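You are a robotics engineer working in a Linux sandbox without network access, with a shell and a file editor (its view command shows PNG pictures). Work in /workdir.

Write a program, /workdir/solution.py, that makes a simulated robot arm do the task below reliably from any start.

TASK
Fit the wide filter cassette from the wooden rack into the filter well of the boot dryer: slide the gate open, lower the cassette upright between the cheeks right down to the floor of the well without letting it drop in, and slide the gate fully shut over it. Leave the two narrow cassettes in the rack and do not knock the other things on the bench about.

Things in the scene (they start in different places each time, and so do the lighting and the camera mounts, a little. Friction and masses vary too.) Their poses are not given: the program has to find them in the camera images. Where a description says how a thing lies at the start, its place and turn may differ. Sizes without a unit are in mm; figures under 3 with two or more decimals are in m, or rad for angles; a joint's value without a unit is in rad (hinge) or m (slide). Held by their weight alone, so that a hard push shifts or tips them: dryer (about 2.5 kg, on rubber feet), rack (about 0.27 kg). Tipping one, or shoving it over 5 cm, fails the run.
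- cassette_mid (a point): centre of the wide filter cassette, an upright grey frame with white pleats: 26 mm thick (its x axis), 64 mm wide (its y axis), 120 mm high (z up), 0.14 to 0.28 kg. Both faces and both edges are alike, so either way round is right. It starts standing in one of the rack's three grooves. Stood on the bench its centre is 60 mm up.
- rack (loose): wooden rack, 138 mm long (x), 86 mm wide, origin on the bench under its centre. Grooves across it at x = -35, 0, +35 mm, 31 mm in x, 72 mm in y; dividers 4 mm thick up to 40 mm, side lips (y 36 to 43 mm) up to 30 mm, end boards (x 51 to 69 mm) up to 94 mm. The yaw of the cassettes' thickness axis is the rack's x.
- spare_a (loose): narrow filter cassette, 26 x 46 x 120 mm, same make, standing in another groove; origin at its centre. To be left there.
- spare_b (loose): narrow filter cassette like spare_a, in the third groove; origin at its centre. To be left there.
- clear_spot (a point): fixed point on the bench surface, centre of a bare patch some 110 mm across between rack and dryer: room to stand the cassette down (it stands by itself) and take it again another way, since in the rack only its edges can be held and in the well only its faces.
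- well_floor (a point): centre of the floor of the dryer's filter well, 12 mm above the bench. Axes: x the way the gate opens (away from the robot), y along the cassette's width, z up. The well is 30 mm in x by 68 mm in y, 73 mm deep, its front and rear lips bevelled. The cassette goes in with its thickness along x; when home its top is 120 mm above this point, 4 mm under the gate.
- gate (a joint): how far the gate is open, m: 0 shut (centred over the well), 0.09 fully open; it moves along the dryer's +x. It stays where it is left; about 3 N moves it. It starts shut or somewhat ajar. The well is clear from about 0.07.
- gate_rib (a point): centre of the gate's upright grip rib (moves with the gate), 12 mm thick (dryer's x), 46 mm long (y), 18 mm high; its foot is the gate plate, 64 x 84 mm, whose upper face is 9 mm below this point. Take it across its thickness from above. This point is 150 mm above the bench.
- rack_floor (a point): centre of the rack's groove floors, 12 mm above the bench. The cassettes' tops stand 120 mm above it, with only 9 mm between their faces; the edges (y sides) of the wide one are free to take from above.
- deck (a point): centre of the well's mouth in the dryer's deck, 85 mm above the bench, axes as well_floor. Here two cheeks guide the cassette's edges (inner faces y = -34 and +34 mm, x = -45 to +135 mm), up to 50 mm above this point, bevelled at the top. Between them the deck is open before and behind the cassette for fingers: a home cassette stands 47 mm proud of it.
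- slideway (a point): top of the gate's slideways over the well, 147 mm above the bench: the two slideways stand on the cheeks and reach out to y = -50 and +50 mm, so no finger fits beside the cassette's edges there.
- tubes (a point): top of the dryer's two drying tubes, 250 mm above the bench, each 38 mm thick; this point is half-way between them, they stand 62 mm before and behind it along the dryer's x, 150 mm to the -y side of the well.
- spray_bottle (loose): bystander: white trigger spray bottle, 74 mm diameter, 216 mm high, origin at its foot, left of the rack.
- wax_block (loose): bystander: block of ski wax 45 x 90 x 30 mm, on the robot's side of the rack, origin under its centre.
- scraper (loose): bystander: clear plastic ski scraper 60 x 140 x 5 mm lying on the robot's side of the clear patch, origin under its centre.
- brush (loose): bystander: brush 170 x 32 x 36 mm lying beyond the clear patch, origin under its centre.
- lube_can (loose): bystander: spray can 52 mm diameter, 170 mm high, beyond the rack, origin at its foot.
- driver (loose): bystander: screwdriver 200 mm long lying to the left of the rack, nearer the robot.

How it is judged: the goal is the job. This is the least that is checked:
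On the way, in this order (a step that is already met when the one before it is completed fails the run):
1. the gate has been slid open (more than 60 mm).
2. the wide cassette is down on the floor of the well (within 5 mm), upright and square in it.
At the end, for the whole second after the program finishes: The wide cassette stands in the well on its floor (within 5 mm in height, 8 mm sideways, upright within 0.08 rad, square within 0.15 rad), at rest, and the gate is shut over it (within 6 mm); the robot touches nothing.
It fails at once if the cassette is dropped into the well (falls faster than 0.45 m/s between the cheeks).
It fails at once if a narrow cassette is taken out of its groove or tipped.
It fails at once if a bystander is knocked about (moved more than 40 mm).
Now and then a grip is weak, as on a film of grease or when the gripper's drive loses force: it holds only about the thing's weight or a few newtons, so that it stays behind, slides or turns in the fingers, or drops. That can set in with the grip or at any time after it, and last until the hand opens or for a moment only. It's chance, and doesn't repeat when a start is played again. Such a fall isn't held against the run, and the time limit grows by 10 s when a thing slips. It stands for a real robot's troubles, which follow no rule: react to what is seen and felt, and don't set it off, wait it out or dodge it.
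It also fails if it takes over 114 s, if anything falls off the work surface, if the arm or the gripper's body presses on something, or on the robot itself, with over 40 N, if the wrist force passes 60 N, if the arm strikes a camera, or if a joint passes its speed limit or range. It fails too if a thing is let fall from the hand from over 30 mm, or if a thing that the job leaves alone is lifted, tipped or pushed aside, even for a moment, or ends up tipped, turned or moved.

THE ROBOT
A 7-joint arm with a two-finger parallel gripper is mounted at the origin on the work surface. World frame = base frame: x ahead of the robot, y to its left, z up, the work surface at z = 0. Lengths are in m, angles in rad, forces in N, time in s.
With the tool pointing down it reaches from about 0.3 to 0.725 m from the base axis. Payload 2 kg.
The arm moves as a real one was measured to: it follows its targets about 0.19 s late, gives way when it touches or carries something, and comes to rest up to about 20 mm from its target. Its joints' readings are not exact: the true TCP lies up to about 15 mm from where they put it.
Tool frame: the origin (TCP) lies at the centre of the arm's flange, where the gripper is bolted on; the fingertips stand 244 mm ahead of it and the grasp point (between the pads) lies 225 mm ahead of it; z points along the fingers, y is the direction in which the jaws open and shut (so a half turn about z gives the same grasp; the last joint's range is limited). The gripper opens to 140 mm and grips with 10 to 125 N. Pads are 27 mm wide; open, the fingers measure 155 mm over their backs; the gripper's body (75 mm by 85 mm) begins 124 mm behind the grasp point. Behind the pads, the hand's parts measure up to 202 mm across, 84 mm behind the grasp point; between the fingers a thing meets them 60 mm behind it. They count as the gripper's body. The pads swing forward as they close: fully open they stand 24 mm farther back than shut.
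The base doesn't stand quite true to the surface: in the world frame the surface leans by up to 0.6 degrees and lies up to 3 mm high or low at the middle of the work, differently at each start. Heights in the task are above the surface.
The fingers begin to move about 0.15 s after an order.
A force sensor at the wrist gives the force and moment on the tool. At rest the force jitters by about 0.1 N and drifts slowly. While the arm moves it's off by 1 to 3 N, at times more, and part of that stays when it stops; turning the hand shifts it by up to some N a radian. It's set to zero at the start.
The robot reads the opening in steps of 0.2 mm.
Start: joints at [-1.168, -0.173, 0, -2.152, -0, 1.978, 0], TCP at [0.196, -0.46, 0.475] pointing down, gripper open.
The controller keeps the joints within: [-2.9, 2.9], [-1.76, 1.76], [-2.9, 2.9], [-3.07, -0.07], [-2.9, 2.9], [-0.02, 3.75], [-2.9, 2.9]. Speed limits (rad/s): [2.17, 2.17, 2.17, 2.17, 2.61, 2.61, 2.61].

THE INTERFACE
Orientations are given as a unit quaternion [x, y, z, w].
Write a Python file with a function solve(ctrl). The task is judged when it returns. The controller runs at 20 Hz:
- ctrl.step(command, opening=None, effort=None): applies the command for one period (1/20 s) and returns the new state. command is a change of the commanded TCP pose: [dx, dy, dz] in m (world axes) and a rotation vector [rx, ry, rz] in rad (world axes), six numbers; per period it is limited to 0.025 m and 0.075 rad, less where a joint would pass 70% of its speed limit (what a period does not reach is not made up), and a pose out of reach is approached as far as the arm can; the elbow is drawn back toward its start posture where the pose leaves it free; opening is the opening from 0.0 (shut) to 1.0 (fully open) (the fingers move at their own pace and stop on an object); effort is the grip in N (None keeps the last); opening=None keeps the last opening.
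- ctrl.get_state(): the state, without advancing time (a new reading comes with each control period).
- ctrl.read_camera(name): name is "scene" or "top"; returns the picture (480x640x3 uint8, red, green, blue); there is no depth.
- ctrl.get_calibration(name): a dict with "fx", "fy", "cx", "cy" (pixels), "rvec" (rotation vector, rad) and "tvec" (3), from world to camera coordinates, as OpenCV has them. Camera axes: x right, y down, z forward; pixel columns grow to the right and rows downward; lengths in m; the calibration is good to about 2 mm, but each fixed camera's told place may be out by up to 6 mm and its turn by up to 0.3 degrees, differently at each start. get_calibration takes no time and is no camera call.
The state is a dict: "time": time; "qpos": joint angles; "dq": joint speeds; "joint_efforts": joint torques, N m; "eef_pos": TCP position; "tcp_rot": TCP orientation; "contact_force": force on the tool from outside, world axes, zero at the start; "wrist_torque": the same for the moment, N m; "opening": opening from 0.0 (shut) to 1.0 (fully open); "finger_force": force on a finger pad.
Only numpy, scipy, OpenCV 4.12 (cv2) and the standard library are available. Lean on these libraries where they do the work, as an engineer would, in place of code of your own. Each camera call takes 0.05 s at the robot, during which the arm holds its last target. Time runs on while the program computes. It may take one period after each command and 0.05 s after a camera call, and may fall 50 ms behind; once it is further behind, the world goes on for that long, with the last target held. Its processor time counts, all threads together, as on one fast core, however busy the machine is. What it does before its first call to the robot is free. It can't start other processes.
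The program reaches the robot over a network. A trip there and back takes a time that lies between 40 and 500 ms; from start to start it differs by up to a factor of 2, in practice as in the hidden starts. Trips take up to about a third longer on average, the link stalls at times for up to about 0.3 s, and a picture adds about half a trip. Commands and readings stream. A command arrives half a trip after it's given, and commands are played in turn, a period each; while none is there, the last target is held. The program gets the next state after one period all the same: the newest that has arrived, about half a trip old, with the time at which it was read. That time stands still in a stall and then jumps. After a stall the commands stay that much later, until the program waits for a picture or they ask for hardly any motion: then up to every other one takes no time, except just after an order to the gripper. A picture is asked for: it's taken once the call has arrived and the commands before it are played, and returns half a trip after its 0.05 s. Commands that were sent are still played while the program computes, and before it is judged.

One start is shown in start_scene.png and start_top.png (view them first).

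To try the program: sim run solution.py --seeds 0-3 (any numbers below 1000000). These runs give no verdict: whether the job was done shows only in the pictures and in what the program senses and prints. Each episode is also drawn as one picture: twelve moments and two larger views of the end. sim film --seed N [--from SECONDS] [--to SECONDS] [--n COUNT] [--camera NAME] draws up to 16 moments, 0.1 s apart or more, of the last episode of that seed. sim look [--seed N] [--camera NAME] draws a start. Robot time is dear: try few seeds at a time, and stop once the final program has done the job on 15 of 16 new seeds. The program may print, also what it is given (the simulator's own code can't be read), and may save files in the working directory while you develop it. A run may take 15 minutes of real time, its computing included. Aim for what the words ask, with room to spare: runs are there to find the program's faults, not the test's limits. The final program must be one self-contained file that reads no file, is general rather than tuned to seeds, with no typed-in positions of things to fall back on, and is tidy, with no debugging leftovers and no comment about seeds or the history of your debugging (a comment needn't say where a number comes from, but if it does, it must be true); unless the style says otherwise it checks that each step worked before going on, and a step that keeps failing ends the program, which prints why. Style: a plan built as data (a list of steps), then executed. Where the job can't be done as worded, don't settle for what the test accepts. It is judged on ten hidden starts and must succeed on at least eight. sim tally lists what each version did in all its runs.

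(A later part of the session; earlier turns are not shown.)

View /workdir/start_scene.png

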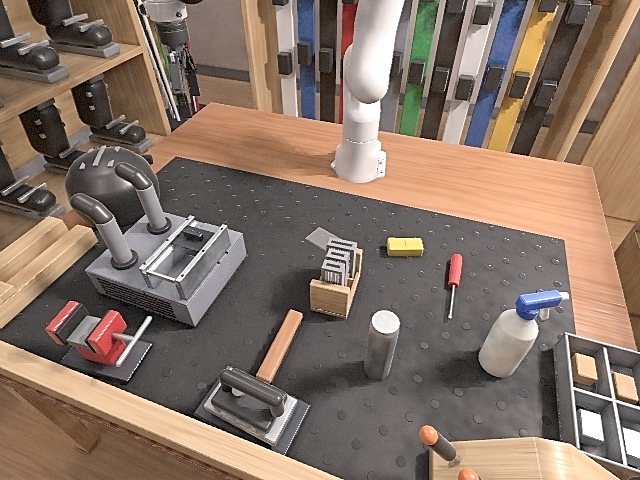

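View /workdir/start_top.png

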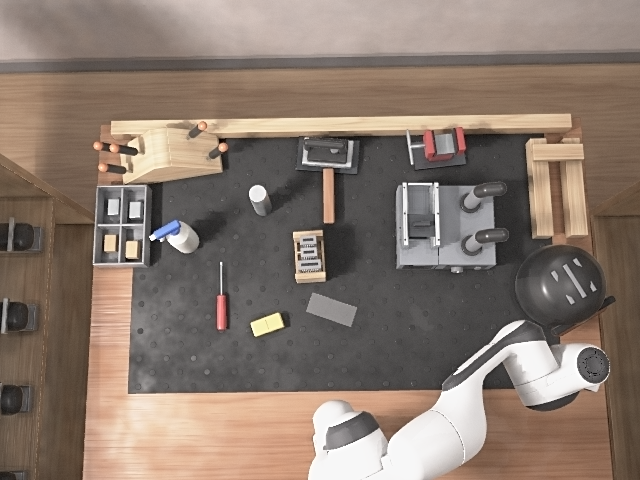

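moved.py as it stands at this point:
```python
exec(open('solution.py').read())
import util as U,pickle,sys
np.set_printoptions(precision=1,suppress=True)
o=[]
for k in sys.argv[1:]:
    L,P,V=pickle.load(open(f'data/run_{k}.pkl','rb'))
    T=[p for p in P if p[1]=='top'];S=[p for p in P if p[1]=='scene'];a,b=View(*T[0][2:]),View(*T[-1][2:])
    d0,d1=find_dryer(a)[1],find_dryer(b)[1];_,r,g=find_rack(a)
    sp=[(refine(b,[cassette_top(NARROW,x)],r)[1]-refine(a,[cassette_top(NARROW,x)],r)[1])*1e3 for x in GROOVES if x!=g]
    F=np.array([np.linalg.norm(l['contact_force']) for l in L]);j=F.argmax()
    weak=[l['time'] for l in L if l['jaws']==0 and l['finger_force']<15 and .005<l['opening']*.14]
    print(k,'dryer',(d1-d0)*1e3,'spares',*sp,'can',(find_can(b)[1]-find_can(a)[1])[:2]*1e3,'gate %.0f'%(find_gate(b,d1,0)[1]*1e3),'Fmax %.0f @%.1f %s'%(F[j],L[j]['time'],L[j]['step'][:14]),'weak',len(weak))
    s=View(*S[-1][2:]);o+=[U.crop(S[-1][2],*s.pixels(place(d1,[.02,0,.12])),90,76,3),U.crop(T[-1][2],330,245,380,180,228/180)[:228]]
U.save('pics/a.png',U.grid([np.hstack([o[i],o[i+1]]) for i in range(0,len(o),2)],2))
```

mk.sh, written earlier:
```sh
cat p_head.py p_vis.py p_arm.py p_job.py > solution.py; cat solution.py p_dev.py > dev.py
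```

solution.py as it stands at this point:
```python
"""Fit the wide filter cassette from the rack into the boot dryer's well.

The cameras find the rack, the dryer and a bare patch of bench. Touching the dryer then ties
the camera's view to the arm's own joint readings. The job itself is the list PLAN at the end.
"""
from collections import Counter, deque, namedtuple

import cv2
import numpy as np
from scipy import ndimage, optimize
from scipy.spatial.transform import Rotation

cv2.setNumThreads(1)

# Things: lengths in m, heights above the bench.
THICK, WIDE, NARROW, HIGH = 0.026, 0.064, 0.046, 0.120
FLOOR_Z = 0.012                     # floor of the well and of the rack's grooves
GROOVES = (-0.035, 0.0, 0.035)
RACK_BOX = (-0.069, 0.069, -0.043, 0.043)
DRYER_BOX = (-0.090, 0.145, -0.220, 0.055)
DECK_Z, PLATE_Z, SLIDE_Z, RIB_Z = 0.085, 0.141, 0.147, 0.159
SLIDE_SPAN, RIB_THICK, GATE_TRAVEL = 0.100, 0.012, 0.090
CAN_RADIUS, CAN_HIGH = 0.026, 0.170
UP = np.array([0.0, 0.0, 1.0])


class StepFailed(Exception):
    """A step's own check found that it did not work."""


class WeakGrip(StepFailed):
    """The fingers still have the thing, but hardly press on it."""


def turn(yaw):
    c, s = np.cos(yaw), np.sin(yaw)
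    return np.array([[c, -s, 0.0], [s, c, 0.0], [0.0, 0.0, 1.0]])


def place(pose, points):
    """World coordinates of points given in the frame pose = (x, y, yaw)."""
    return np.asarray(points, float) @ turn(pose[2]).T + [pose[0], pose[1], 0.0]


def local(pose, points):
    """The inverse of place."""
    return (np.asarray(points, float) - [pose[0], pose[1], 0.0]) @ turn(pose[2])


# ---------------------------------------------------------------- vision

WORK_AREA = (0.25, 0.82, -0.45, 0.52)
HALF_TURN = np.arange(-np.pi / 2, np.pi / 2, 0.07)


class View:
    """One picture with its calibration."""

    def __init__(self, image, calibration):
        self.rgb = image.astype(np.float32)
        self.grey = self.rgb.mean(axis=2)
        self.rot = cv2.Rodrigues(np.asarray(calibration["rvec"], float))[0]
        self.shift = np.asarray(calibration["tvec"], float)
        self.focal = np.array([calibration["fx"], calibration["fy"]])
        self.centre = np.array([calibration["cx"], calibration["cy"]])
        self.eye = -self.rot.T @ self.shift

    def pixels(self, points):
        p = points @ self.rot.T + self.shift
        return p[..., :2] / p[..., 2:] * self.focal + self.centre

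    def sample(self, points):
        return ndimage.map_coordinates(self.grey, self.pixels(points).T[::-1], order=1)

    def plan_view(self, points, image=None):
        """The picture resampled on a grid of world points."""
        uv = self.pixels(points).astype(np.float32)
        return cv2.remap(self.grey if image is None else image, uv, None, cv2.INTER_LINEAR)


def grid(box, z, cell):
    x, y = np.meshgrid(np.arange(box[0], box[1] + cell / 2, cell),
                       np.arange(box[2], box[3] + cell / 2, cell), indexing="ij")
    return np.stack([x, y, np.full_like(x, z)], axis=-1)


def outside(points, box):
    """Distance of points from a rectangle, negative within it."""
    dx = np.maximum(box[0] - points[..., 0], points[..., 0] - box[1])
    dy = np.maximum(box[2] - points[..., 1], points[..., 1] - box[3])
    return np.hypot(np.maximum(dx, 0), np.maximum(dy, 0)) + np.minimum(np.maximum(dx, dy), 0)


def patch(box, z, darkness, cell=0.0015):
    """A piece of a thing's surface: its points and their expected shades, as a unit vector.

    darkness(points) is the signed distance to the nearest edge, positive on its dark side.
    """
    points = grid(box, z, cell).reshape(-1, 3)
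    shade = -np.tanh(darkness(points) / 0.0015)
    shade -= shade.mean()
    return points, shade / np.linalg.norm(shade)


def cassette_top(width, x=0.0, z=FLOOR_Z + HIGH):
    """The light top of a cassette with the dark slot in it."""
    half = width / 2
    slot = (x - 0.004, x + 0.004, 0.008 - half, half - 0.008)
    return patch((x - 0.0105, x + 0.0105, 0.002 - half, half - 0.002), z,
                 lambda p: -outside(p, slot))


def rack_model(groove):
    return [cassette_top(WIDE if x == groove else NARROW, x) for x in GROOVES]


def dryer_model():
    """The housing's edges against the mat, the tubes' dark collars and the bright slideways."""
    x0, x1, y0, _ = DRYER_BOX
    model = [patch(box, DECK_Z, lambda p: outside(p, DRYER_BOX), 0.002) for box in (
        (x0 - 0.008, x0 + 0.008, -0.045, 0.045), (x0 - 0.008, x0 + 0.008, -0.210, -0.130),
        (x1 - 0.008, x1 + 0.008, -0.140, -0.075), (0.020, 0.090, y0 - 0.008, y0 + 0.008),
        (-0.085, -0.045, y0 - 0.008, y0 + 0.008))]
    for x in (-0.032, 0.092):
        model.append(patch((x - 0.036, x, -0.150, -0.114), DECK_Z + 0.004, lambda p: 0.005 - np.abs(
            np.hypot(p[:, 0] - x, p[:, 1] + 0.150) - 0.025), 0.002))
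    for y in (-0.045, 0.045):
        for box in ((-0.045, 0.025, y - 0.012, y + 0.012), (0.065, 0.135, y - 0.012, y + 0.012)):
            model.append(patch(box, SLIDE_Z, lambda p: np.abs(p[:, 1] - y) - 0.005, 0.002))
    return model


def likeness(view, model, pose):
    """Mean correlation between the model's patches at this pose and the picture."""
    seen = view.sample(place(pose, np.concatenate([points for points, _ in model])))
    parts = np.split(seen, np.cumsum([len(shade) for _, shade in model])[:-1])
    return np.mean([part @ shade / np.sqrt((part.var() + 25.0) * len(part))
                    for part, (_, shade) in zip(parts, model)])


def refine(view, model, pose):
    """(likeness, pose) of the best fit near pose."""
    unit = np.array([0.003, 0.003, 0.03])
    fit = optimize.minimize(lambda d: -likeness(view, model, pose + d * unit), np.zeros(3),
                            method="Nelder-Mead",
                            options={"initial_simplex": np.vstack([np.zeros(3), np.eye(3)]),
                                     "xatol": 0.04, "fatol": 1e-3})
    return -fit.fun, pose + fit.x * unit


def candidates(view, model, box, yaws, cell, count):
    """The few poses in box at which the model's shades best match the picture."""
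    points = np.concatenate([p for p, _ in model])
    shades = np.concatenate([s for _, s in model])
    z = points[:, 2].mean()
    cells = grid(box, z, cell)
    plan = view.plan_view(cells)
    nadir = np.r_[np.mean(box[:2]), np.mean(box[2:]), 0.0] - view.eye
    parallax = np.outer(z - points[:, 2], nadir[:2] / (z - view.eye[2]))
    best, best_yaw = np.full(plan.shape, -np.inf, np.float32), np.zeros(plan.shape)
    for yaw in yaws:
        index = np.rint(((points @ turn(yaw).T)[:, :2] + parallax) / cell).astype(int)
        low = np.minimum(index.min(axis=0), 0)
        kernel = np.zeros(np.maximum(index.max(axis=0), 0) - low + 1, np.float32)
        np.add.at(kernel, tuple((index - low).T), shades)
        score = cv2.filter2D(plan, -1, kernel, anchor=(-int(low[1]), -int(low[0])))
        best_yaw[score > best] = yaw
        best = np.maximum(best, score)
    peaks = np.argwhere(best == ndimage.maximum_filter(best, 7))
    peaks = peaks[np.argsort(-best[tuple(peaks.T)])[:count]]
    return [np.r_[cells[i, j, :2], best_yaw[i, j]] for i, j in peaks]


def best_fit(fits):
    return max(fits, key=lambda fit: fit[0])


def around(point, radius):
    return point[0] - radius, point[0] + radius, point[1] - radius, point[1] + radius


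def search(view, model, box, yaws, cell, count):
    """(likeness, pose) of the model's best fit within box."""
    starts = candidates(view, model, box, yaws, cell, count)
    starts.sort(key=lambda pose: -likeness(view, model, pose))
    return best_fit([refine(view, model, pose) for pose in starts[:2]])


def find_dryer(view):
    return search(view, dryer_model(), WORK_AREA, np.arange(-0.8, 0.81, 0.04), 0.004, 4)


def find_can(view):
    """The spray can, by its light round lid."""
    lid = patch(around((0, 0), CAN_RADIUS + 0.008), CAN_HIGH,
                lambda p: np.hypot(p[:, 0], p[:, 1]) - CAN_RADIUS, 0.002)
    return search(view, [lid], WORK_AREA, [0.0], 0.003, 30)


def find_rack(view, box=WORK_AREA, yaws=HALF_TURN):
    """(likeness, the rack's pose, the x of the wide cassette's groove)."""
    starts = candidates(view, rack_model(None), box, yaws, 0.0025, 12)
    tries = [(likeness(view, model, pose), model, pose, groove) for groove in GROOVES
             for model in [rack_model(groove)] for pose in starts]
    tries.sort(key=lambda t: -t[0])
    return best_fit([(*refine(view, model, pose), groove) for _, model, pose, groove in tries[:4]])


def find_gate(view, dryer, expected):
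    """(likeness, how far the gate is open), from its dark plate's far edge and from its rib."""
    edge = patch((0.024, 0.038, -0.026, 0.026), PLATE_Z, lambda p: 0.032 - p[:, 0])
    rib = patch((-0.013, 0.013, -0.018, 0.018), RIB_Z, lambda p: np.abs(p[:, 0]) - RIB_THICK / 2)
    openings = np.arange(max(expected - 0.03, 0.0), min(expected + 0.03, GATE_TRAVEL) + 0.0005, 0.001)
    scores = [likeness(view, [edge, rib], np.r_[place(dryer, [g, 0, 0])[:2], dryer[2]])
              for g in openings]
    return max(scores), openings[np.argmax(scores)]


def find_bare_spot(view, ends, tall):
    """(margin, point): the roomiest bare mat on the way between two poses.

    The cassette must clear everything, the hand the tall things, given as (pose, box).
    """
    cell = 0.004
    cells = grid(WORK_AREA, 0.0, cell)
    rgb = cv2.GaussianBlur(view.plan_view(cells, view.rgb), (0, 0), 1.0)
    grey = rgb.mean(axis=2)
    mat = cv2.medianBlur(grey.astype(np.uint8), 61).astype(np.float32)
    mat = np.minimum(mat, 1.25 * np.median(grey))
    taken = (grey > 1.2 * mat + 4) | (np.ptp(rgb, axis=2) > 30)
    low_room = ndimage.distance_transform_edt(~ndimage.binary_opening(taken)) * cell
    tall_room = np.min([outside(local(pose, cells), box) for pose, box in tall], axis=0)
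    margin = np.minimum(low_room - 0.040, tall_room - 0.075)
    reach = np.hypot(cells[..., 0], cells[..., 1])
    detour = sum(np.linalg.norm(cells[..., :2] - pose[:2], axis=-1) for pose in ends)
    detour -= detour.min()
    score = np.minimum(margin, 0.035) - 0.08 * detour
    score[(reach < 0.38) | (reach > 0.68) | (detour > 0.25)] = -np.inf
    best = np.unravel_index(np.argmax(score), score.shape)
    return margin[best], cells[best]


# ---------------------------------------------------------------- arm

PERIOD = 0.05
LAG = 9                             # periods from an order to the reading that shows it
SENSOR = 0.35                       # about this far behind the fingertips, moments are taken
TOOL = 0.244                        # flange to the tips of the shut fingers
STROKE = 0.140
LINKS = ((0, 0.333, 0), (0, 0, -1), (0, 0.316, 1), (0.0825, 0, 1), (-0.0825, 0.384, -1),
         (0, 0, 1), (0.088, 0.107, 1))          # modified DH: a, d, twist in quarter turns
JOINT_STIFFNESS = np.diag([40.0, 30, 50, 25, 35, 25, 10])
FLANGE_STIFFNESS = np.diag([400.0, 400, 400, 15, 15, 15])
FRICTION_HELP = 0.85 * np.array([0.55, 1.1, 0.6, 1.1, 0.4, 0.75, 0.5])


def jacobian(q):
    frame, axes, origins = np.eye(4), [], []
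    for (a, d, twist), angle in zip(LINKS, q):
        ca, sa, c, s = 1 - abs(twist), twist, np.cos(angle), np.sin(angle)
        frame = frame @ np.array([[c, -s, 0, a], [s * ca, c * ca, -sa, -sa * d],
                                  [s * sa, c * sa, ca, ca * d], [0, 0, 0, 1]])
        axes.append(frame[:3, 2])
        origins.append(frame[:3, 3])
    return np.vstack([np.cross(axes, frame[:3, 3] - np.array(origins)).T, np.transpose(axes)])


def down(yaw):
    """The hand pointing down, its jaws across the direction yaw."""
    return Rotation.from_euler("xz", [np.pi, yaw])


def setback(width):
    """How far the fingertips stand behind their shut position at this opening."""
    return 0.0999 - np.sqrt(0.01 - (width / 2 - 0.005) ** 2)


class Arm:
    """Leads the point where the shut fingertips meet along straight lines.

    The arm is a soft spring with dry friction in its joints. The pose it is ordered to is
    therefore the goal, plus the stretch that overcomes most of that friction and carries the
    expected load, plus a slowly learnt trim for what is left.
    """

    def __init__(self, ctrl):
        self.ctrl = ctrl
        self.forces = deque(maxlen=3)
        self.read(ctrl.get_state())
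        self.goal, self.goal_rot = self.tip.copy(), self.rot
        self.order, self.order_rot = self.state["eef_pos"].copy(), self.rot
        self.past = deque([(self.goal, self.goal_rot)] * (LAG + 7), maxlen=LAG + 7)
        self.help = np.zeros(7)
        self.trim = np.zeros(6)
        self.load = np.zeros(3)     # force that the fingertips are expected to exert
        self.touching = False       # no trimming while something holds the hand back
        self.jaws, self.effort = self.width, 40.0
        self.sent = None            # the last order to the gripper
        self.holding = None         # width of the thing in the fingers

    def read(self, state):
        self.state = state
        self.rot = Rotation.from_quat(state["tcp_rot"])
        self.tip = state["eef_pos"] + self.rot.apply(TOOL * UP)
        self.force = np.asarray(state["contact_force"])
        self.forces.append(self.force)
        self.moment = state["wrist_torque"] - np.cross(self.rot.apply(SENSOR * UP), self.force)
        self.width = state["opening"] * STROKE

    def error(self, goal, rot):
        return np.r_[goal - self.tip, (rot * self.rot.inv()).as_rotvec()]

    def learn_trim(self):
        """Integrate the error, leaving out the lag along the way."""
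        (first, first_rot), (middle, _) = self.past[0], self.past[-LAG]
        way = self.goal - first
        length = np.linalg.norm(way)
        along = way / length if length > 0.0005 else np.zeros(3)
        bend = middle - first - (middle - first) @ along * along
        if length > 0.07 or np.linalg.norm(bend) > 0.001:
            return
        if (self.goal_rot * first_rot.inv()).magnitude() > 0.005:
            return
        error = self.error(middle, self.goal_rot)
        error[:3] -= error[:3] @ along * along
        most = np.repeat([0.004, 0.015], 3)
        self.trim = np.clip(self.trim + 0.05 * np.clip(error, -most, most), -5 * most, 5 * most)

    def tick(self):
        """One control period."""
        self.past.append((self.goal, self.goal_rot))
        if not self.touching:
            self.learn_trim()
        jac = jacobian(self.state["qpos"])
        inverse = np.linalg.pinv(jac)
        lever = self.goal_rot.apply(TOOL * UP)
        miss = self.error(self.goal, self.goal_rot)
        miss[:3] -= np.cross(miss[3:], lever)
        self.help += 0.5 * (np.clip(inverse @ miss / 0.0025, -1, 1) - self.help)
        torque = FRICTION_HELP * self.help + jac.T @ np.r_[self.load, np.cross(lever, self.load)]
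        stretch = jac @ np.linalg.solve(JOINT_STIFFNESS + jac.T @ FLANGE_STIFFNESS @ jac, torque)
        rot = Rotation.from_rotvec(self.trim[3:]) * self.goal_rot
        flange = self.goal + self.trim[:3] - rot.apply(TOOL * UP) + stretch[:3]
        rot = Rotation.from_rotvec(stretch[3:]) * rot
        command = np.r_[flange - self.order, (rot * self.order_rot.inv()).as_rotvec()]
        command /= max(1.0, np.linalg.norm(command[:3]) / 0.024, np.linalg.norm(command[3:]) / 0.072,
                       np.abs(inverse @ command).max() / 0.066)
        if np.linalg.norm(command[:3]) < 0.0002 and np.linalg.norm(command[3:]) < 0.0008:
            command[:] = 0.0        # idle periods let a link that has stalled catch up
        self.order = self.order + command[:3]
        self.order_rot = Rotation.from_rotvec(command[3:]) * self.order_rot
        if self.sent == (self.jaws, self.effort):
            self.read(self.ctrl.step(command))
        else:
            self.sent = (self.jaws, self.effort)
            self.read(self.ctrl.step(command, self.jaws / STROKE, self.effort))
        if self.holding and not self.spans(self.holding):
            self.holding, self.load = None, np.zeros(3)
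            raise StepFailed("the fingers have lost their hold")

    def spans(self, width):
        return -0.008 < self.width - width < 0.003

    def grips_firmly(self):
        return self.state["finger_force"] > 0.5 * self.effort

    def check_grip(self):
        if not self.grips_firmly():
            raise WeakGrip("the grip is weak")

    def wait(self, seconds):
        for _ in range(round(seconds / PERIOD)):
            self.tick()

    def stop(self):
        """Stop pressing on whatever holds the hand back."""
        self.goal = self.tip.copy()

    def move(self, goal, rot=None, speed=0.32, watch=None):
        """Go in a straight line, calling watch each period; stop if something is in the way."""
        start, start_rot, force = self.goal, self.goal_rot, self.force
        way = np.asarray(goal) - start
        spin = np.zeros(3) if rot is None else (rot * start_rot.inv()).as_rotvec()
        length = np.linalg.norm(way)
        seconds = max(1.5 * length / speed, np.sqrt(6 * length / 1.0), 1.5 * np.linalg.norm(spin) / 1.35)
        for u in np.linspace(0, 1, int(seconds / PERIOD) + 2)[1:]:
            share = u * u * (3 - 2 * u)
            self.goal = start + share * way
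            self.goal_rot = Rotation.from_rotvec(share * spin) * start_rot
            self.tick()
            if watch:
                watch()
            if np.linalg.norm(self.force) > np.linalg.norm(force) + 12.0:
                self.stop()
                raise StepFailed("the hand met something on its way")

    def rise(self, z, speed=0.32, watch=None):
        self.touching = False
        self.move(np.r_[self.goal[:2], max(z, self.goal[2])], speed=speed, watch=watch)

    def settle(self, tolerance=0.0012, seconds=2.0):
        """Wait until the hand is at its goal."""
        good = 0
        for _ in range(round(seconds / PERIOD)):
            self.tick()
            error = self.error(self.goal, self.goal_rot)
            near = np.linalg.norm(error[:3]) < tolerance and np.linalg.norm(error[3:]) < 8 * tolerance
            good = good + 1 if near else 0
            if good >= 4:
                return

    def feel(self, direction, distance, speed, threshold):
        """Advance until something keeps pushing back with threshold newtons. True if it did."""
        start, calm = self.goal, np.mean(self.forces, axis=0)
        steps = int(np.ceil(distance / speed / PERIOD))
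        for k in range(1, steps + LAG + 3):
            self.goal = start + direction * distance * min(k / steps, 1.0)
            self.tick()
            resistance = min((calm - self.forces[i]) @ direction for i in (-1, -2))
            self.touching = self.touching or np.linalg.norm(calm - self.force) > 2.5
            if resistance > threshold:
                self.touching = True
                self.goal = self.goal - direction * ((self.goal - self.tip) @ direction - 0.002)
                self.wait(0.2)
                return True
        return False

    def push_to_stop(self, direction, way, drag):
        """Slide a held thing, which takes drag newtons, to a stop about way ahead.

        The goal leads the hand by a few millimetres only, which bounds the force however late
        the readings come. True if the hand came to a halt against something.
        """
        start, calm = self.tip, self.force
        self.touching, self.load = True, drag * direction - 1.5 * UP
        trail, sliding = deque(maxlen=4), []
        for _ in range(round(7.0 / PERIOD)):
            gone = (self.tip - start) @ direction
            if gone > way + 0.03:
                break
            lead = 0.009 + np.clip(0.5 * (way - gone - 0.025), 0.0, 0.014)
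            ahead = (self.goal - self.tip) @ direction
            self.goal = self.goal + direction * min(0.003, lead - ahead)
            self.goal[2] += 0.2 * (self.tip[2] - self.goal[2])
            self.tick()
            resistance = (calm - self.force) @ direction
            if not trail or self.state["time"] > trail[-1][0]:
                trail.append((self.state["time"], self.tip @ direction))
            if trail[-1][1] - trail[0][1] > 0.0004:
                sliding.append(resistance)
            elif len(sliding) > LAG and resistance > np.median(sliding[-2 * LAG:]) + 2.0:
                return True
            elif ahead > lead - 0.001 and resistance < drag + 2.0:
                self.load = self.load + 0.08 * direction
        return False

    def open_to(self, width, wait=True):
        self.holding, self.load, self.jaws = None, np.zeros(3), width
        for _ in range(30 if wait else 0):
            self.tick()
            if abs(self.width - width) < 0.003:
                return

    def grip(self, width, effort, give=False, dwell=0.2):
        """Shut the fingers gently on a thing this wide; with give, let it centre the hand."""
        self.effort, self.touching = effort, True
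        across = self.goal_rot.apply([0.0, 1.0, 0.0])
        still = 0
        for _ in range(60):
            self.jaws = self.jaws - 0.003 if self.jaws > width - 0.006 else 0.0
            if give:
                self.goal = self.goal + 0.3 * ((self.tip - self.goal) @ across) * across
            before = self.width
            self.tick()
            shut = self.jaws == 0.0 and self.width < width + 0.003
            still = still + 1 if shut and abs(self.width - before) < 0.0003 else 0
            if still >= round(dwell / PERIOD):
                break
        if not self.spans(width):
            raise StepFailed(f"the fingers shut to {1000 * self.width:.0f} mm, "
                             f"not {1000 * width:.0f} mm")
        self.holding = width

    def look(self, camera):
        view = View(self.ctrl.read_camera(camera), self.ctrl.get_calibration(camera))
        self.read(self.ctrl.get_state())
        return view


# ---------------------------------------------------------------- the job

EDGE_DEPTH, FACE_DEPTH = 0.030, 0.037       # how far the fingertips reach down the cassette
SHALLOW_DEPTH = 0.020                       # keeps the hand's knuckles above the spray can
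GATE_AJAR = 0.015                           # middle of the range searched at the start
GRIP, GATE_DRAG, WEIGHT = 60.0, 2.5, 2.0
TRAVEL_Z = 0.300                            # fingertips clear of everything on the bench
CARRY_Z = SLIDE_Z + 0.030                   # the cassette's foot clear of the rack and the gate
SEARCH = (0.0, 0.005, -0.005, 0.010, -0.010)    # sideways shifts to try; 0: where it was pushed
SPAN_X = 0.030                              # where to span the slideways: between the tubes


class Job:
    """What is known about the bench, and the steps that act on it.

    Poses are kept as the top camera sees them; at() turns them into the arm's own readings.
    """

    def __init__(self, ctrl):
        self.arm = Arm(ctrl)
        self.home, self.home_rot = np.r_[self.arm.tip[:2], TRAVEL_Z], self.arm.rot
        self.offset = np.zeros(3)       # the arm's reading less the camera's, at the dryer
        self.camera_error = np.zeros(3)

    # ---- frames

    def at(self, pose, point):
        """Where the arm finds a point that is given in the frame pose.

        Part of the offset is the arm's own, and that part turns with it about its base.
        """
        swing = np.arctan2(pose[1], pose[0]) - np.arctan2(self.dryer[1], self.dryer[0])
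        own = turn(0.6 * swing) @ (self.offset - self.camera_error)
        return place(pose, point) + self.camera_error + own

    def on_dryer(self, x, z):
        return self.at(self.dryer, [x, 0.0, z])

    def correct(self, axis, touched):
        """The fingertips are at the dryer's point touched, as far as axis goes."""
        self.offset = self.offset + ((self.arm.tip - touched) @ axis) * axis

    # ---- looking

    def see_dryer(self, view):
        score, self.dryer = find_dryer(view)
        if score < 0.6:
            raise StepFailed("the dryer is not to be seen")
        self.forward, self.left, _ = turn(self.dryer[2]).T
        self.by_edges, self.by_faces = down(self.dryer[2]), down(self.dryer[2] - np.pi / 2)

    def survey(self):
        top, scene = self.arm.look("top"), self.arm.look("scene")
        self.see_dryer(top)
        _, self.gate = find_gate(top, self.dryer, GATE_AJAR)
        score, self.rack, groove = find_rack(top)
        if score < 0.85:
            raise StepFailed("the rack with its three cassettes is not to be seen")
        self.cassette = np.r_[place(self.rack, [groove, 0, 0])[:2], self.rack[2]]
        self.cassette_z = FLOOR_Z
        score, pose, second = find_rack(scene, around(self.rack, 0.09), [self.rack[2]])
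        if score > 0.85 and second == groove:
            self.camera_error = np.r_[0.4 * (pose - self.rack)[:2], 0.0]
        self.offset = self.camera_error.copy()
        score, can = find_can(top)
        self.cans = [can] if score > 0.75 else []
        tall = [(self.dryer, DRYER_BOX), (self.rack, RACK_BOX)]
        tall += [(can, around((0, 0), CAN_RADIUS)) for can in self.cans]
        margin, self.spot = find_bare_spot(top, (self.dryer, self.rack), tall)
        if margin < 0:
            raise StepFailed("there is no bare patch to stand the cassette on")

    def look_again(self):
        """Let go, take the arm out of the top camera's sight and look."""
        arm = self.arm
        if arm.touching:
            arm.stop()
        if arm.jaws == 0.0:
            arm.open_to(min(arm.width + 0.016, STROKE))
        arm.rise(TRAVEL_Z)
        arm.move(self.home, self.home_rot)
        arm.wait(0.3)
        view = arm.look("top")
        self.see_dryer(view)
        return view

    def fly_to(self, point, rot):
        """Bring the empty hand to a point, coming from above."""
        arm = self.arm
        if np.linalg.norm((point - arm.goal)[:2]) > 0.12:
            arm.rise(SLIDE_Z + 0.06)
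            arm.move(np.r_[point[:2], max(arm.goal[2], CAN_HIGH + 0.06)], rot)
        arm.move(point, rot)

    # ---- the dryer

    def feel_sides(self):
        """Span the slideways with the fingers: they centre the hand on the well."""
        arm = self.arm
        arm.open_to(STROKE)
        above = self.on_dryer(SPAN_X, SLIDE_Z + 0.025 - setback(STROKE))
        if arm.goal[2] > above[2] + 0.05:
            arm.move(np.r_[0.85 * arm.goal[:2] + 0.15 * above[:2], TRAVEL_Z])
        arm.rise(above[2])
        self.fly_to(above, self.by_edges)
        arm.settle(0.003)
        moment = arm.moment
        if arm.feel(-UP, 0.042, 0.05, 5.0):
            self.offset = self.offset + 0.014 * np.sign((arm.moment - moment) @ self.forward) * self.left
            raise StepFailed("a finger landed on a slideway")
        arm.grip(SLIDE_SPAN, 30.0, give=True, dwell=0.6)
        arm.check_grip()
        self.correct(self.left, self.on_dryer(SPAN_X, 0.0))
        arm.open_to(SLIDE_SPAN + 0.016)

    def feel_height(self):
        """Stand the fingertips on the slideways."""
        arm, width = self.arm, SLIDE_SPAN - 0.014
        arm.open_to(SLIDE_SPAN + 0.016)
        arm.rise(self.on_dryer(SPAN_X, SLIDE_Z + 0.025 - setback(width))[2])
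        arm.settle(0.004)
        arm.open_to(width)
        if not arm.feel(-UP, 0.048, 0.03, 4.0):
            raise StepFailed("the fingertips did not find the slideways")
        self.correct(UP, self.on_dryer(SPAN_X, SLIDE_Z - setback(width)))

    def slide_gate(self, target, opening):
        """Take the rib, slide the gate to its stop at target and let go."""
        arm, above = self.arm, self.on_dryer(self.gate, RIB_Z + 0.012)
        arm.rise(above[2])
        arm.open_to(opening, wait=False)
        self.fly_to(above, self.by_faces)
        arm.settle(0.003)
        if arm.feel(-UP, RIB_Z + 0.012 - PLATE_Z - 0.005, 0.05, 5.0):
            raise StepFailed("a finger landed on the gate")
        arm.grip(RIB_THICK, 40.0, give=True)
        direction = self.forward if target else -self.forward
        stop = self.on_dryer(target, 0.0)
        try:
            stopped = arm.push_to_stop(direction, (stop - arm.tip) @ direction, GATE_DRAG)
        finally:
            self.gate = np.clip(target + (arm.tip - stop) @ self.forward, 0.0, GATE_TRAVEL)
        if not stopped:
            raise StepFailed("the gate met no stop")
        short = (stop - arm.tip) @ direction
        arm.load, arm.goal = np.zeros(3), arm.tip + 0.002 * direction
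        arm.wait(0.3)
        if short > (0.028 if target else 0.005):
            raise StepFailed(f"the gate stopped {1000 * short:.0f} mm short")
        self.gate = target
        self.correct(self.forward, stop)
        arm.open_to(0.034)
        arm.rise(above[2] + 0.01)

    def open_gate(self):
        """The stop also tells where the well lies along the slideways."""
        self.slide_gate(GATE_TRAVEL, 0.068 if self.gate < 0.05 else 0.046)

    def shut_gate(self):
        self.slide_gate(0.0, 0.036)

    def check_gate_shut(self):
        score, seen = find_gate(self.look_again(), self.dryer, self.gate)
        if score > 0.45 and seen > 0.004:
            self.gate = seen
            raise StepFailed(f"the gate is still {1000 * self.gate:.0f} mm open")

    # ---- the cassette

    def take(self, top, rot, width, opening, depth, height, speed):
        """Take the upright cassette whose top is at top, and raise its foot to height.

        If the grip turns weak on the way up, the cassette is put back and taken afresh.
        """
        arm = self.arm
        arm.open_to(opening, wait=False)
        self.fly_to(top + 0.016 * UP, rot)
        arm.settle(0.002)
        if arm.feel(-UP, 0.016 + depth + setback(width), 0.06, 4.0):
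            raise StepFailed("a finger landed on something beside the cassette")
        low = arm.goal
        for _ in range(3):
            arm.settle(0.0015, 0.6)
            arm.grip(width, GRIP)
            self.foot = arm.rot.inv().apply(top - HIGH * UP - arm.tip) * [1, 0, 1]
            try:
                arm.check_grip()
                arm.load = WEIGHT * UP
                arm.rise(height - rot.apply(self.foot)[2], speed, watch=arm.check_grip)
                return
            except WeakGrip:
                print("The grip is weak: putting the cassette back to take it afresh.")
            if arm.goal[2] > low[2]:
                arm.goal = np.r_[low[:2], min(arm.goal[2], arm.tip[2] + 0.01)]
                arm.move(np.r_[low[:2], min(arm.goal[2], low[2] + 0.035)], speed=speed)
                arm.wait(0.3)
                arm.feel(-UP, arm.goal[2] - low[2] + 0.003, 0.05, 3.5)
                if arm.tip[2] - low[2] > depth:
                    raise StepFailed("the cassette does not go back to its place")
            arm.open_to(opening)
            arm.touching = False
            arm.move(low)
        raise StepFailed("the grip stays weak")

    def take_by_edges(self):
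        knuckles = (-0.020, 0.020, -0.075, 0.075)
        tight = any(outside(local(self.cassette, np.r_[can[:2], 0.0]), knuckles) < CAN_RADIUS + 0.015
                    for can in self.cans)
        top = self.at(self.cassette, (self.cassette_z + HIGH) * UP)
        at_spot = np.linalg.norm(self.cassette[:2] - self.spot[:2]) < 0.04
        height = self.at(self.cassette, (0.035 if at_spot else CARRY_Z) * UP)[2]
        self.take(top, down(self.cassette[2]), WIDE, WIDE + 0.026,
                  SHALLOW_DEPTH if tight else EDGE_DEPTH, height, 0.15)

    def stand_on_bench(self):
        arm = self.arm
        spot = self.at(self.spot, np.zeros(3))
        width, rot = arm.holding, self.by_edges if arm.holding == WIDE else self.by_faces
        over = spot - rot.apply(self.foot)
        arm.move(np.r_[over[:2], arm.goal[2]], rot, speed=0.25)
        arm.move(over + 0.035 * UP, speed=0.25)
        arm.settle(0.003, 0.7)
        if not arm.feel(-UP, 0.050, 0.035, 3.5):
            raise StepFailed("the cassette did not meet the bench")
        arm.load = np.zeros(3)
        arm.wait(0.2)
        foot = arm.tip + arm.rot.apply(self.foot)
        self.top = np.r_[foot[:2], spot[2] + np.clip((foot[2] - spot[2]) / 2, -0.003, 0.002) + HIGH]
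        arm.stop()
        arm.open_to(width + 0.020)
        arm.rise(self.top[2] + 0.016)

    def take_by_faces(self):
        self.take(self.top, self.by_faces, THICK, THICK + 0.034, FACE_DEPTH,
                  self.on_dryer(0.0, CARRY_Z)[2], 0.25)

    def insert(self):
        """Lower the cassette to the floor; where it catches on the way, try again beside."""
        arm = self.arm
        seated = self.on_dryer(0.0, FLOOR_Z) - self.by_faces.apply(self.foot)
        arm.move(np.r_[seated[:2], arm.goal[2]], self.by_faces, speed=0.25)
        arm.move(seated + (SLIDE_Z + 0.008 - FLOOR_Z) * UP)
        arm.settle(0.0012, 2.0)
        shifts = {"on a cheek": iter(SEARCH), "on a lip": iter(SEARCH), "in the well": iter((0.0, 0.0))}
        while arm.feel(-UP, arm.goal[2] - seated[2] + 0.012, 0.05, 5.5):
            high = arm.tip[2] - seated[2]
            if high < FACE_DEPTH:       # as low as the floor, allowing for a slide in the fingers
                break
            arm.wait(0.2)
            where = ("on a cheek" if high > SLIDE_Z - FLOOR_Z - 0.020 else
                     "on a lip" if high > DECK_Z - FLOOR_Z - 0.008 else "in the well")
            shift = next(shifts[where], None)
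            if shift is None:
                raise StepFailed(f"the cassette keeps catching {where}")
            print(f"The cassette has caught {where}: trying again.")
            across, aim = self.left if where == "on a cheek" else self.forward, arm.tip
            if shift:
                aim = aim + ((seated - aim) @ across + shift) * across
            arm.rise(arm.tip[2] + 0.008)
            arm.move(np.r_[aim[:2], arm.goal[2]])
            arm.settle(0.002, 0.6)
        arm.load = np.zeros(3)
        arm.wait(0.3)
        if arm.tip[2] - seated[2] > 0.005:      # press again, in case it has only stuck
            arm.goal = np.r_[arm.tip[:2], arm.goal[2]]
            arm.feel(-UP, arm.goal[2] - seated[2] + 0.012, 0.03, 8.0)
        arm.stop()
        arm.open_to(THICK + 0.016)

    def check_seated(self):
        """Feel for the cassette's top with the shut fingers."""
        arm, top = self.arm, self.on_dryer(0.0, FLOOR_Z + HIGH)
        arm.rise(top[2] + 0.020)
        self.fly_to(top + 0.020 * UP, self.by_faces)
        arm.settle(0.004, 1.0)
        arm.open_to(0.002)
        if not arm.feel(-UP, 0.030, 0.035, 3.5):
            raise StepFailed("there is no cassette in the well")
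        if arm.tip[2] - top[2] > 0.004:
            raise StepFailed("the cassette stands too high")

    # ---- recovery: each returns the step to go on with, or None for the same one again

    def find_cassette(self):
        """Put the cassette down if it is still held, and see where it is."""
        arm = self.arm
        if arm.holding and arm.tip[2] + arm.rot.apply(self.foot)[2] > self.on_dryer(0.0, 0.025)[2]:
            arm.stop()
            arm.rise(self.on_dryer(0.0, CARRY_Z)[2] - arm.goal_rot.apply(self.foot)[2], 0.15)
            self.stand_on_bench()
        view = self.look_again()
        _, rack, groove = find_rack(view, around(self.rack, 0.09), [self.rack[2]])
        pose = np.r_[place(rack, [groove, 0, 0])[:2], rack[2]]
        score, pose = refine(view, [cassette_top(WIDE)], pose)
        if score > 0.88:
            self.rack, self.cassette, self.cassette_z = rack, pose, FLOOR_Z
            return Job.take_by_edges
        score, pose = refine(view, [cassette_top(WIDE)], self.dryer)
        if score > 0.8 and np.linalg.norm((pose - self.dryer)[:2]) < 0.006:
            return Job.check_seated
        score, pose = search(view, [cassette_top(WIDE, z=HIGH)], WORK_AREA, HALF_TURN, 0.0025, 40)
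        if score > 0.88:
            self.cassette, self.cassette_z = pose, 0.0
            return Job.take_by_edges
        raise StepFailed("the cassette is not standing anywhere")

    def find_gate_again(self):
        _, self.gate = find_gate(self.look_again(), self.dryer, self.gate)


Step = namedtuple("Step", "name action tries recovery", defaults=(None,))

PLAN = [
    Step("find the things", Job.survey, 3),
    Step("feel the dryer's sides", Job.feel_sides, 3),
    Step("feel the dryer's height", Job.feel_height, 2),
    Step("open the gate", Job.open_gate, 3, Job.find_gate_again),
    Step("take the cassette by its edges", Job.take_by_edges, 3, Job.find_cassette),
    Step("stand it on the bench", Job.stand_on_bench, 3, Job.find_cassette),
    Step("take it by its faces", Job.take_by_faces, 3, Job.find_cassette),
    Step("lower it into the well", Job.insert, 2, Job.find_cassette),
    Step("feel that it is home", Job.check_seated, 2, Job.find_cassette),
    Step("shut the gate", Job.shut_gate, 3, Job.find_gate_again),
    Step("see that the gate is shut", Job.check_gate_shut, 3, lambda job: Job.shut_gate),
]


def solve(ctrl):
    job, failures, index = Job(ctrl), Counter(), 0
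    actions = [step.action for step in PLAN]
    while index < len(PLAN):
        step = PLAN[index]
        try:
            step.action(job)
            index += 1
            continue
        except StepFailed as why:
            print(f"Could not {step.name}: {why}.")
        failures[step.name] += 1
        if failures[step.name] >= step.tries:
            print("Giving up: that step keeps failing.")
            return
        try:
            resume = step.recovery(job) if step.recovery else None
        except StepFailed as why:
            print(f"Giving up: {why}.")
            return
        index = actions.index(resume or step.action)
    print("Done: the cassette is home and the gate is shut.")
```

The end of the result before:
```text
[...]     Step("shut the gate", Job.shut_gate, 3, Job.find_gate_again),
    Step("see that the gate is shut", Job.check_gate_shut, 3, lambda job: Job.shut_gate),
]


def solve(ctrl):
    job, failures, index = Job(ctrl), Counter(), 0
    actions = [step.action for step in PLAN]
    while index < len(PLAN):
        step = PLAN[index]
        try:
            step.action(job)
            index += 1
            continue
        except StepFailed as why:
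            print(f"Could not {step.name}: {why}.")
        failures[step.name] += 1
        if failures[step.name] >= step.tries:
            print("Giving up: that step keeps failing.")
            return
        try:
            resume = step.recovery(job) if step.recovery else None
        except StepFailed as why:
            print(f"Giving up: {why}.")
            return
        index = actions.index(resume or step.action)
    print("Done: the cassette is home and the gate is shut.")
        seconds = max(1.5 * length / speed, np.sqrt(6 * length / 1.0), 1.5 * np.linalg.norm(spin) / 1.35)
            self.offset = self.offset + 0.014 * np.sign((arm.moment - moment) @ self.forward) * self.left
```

```bash
cd /workdir; python3 - <<'E'
def sub(s,a,b):
    assert s.count(a)==1,(s.count(a),a);return s.replace(a,b)
s=open('p_arm.py').read()
a=s.index("    def feel(");b=s.index("    def push_to_stop")
s=s[:a]+'''    def feel(self, direction, distance, speed, threshold):
        """Advance until something halts the hand with threshold newtons. True if it did."""
        end, calm = self.goal + direction * distance, np.mean(self.forces, axis=0)
        idle = 0
        while idle < LAG + 2:
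            left = (end - self.goal) @ direction
            idle += left < 1e-6
            self.goal = self.goal + direction * min(left, speed * PERIOD)
            self.tick()
            self.touching = self.touching or np.linalg.norm(calm - self.force) > 2.5
            if min((calm - self.forces[i]) @ direction for i in (-1, -2)) > threshold:
                met, self.touching = self.tip, True
                self.goal = self.goal - direction * ((self.goal - met) @ direction - 0.002)
                self.wait(0.2)
                further = (self.tip - met) @ direction
                if further < 0.003:
                    return True
                self.goal = self.goal + direction * further     # only a graze: go on
        return False

    def caught_side(self, moment):
        """Towards the finger that has landed on something since the wrist felt moment."""
        across = self.goal_rot.apply([0.0, 1.0, 0.0])
        return across * np.sign((self.moment - moment) @ np.cross(across, UP))

'''+s[b:]
s=sub(s,"        seconds = max(1.5 * length / speed, np.sqrt(6 * length / 1.0), 1.5 * np.linalg.norm(spin) / 1.35)\n",
"        seconds = max(1.5 * length / speed, np.sqrt(6 * length / ACCELERATION),\n                      1.5 * np.linalg.norm(spin) / TURN_RATE)\n")
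s=sub(s,"STROKE = 0.140\n","STROKE = 0.140\nACCELERATION, TURN_RATE = 1.0, 1.35\n")
open('p_arm.py','w').write(s)

s=open('p_job.py').read()
s=sub(s,"0.014 * np.sign((arm.moment - moment) @ self.forward) * self.left","0.014 * arm.caught_side(moment)")
s=sub(s,"if margin < 0:","if margin < -0.015:")
s=sub(s,'''    def check_gate_shut(self):
''','''    def check_gate_shut(self):
        """The stop has been felt already; only a clear picture overrules that."""
''')
a=s.index("    def take(self");b=s.index("    def take_by_edges")
s=s[:a]+'''    def straddle(self, top, rot, width, opening, depth):
        """Lower the open fingers beside the upright cassette whose top is at top."""
        arm, aim = self.arm, top + 0.016 * UP
        arm.open_to(opening, wait=False)
        for _ in range(3):
            self.fly_to(aim, rot)
            arm.settle(0.002)
            moment = arm.moment
            if not arm.feel(-UP, 0.016 + depth + setback(width), 0.06, 4.0):
                return
            if arm.tip[2] + setback(width) < top[2] - SHALLOW_DEPTH:
                arm.rise(arm.tip[2] + 0.003)
                return
            aim = aim + 0.008 * arm.caught_side(moment)
            arm.rise(aim[2])
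        raise StepFailed("a finger keeps landing on the cassette")

    def put_back(self, low, speed):
        """Lower the hand to where it took the cassette. True if it gets about that far."""
        arm = self.arm
        if arm.goal[2] > low[2]:
            arm.goal = np.r_[low[:2], min(arm.goal[2], arm.tip[2] + 0.01)]
            arm.move(np.r_[low[:2], min(arm.goal[2], low[2] + 0.035)], speed=speed)
            arm.wait(0.3)
            arm.feel(-UP, arm.goal[2] - low[2] + 0.003, 0.05, 3.5)
        return arm.tip[2] - low[2] < 0.018

    def take(self, top, rot, width, opening, depth, height, speed, from_rack=False):
        """Take the upright cassette whose top is at top, and raise its foot to height.

        If the grip turns weak on the way up, the cassette is put back and taken afresh. Should it
        not go back into its groove, it is carried on to the bench and gets a new grip there.
        """
        arm = self.arm
        self.straddle(top, rot, width, opening, depth)
        low = arm.goal
        for _ in range(3):
            arm.settle(0.0015, 0.6)
            arm.grip(width, GRIP)
            self.foot = arm.rot.inv().apply(top - HIGH * UP - arm.tip) * [1, 0, 1]
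            high = height - rot.apply(self.foot)[2]
            try:
                arm.check_grip()
                arm.load = WEIGHT * UP
                arm.rise(high, speed, watch=arm.check_grip)
                return
            except WeakGrip:
                print("The grip is weak: putting the cassette back to take it afresh.")
            if not self.put_back(low, speed) and from_rack:
                arm.rise(high, speed)
                return
            arm.open_to(opening)
            arm.touching = False
            arm.move(low)
        raise StepFailed("the grip stays weak")

'''+s[b:]
s=sub(s,"EDGE_DEPTH, height, 0.15)","EDGE_DEPTH, height, 0.15, from_rack=self.cassette_z > 0)")
open('p_job.py','w').write(s)
E
sh mk.sh; python3 -m pyflakes solution.py 2>/dev/null; (cat dev.py; echo "FAULTS='weak'"; cat inject.py) > injB.py;  sim run injB.py --seeds 15 | grep -vE "printed|drawn" | tee out.txt; k=$(grep LOG out.txt | awk '{print $2}'); python3 plot.py ${k:-0};python3 moved.py $k
```

View /workdir/pics/plot.png

```text
seed 15: ran (92.52 s, 0.65 s of it while the program computed)
  peaks (forces smoothed over 0.04 s; joint_speed as a share of its limit): {'wrist_N': 11.61, 'joint_speed': 0.51}
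      [  0.6] find the things                  off [ 1.6 -1.9  0. ] gate 0.015
      [ 11.1] feel the dryer's sides           off [ -1.2 -14.    0. ] gate 0.015
      [ 14.6] feel the dryer's height          off [ -1.2 -14.    6. ] gate 0.015
      [ 26.3] open the gate                    off [  7.3 -16.    6. ] gate 0.090
    The grip is weak: putting the cassette back to take it afresh.
      [ 42.8] take the cassette by its edges   off [  7.3 -16.    6. ] gate 0.090
      [ 49.2] stand it on the bench            off [  7.3 -16.    6. ] gate 0.090
    The grip is weak: putting the cassette back to take it afresh.
    The grip is weak: putting the cassette back to take it afresh.
      [ 64.2] take it by its faces             off [  7.3 -16.    6. ] gate 0.090
      [ 72.3] lower it into the well           off [  7.3 -16.    6. ] gate 0.090
      [ 76.1] feel that it is home             off [  7.3 -16.    6. ] gate 0.090
      [ 86.1] shut the gate                    off [  6.9 -15.9   6. ] gate 0.000
      [ 90.2] see that the gate is shut        off [  6.9 -15.9   6. ] gate 0.000
    Done: the cassette is home and the gate is shut.
      LOG 40915
1 run
40915 dryer [-0.2 -0.   0.6] spares [ 0.1 -0.3 -3.4] [ 0.1 -0.3  7.4] can [-0. -0.] gate 1 Fmax 20 @47.7 stand it on th weak 45
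```

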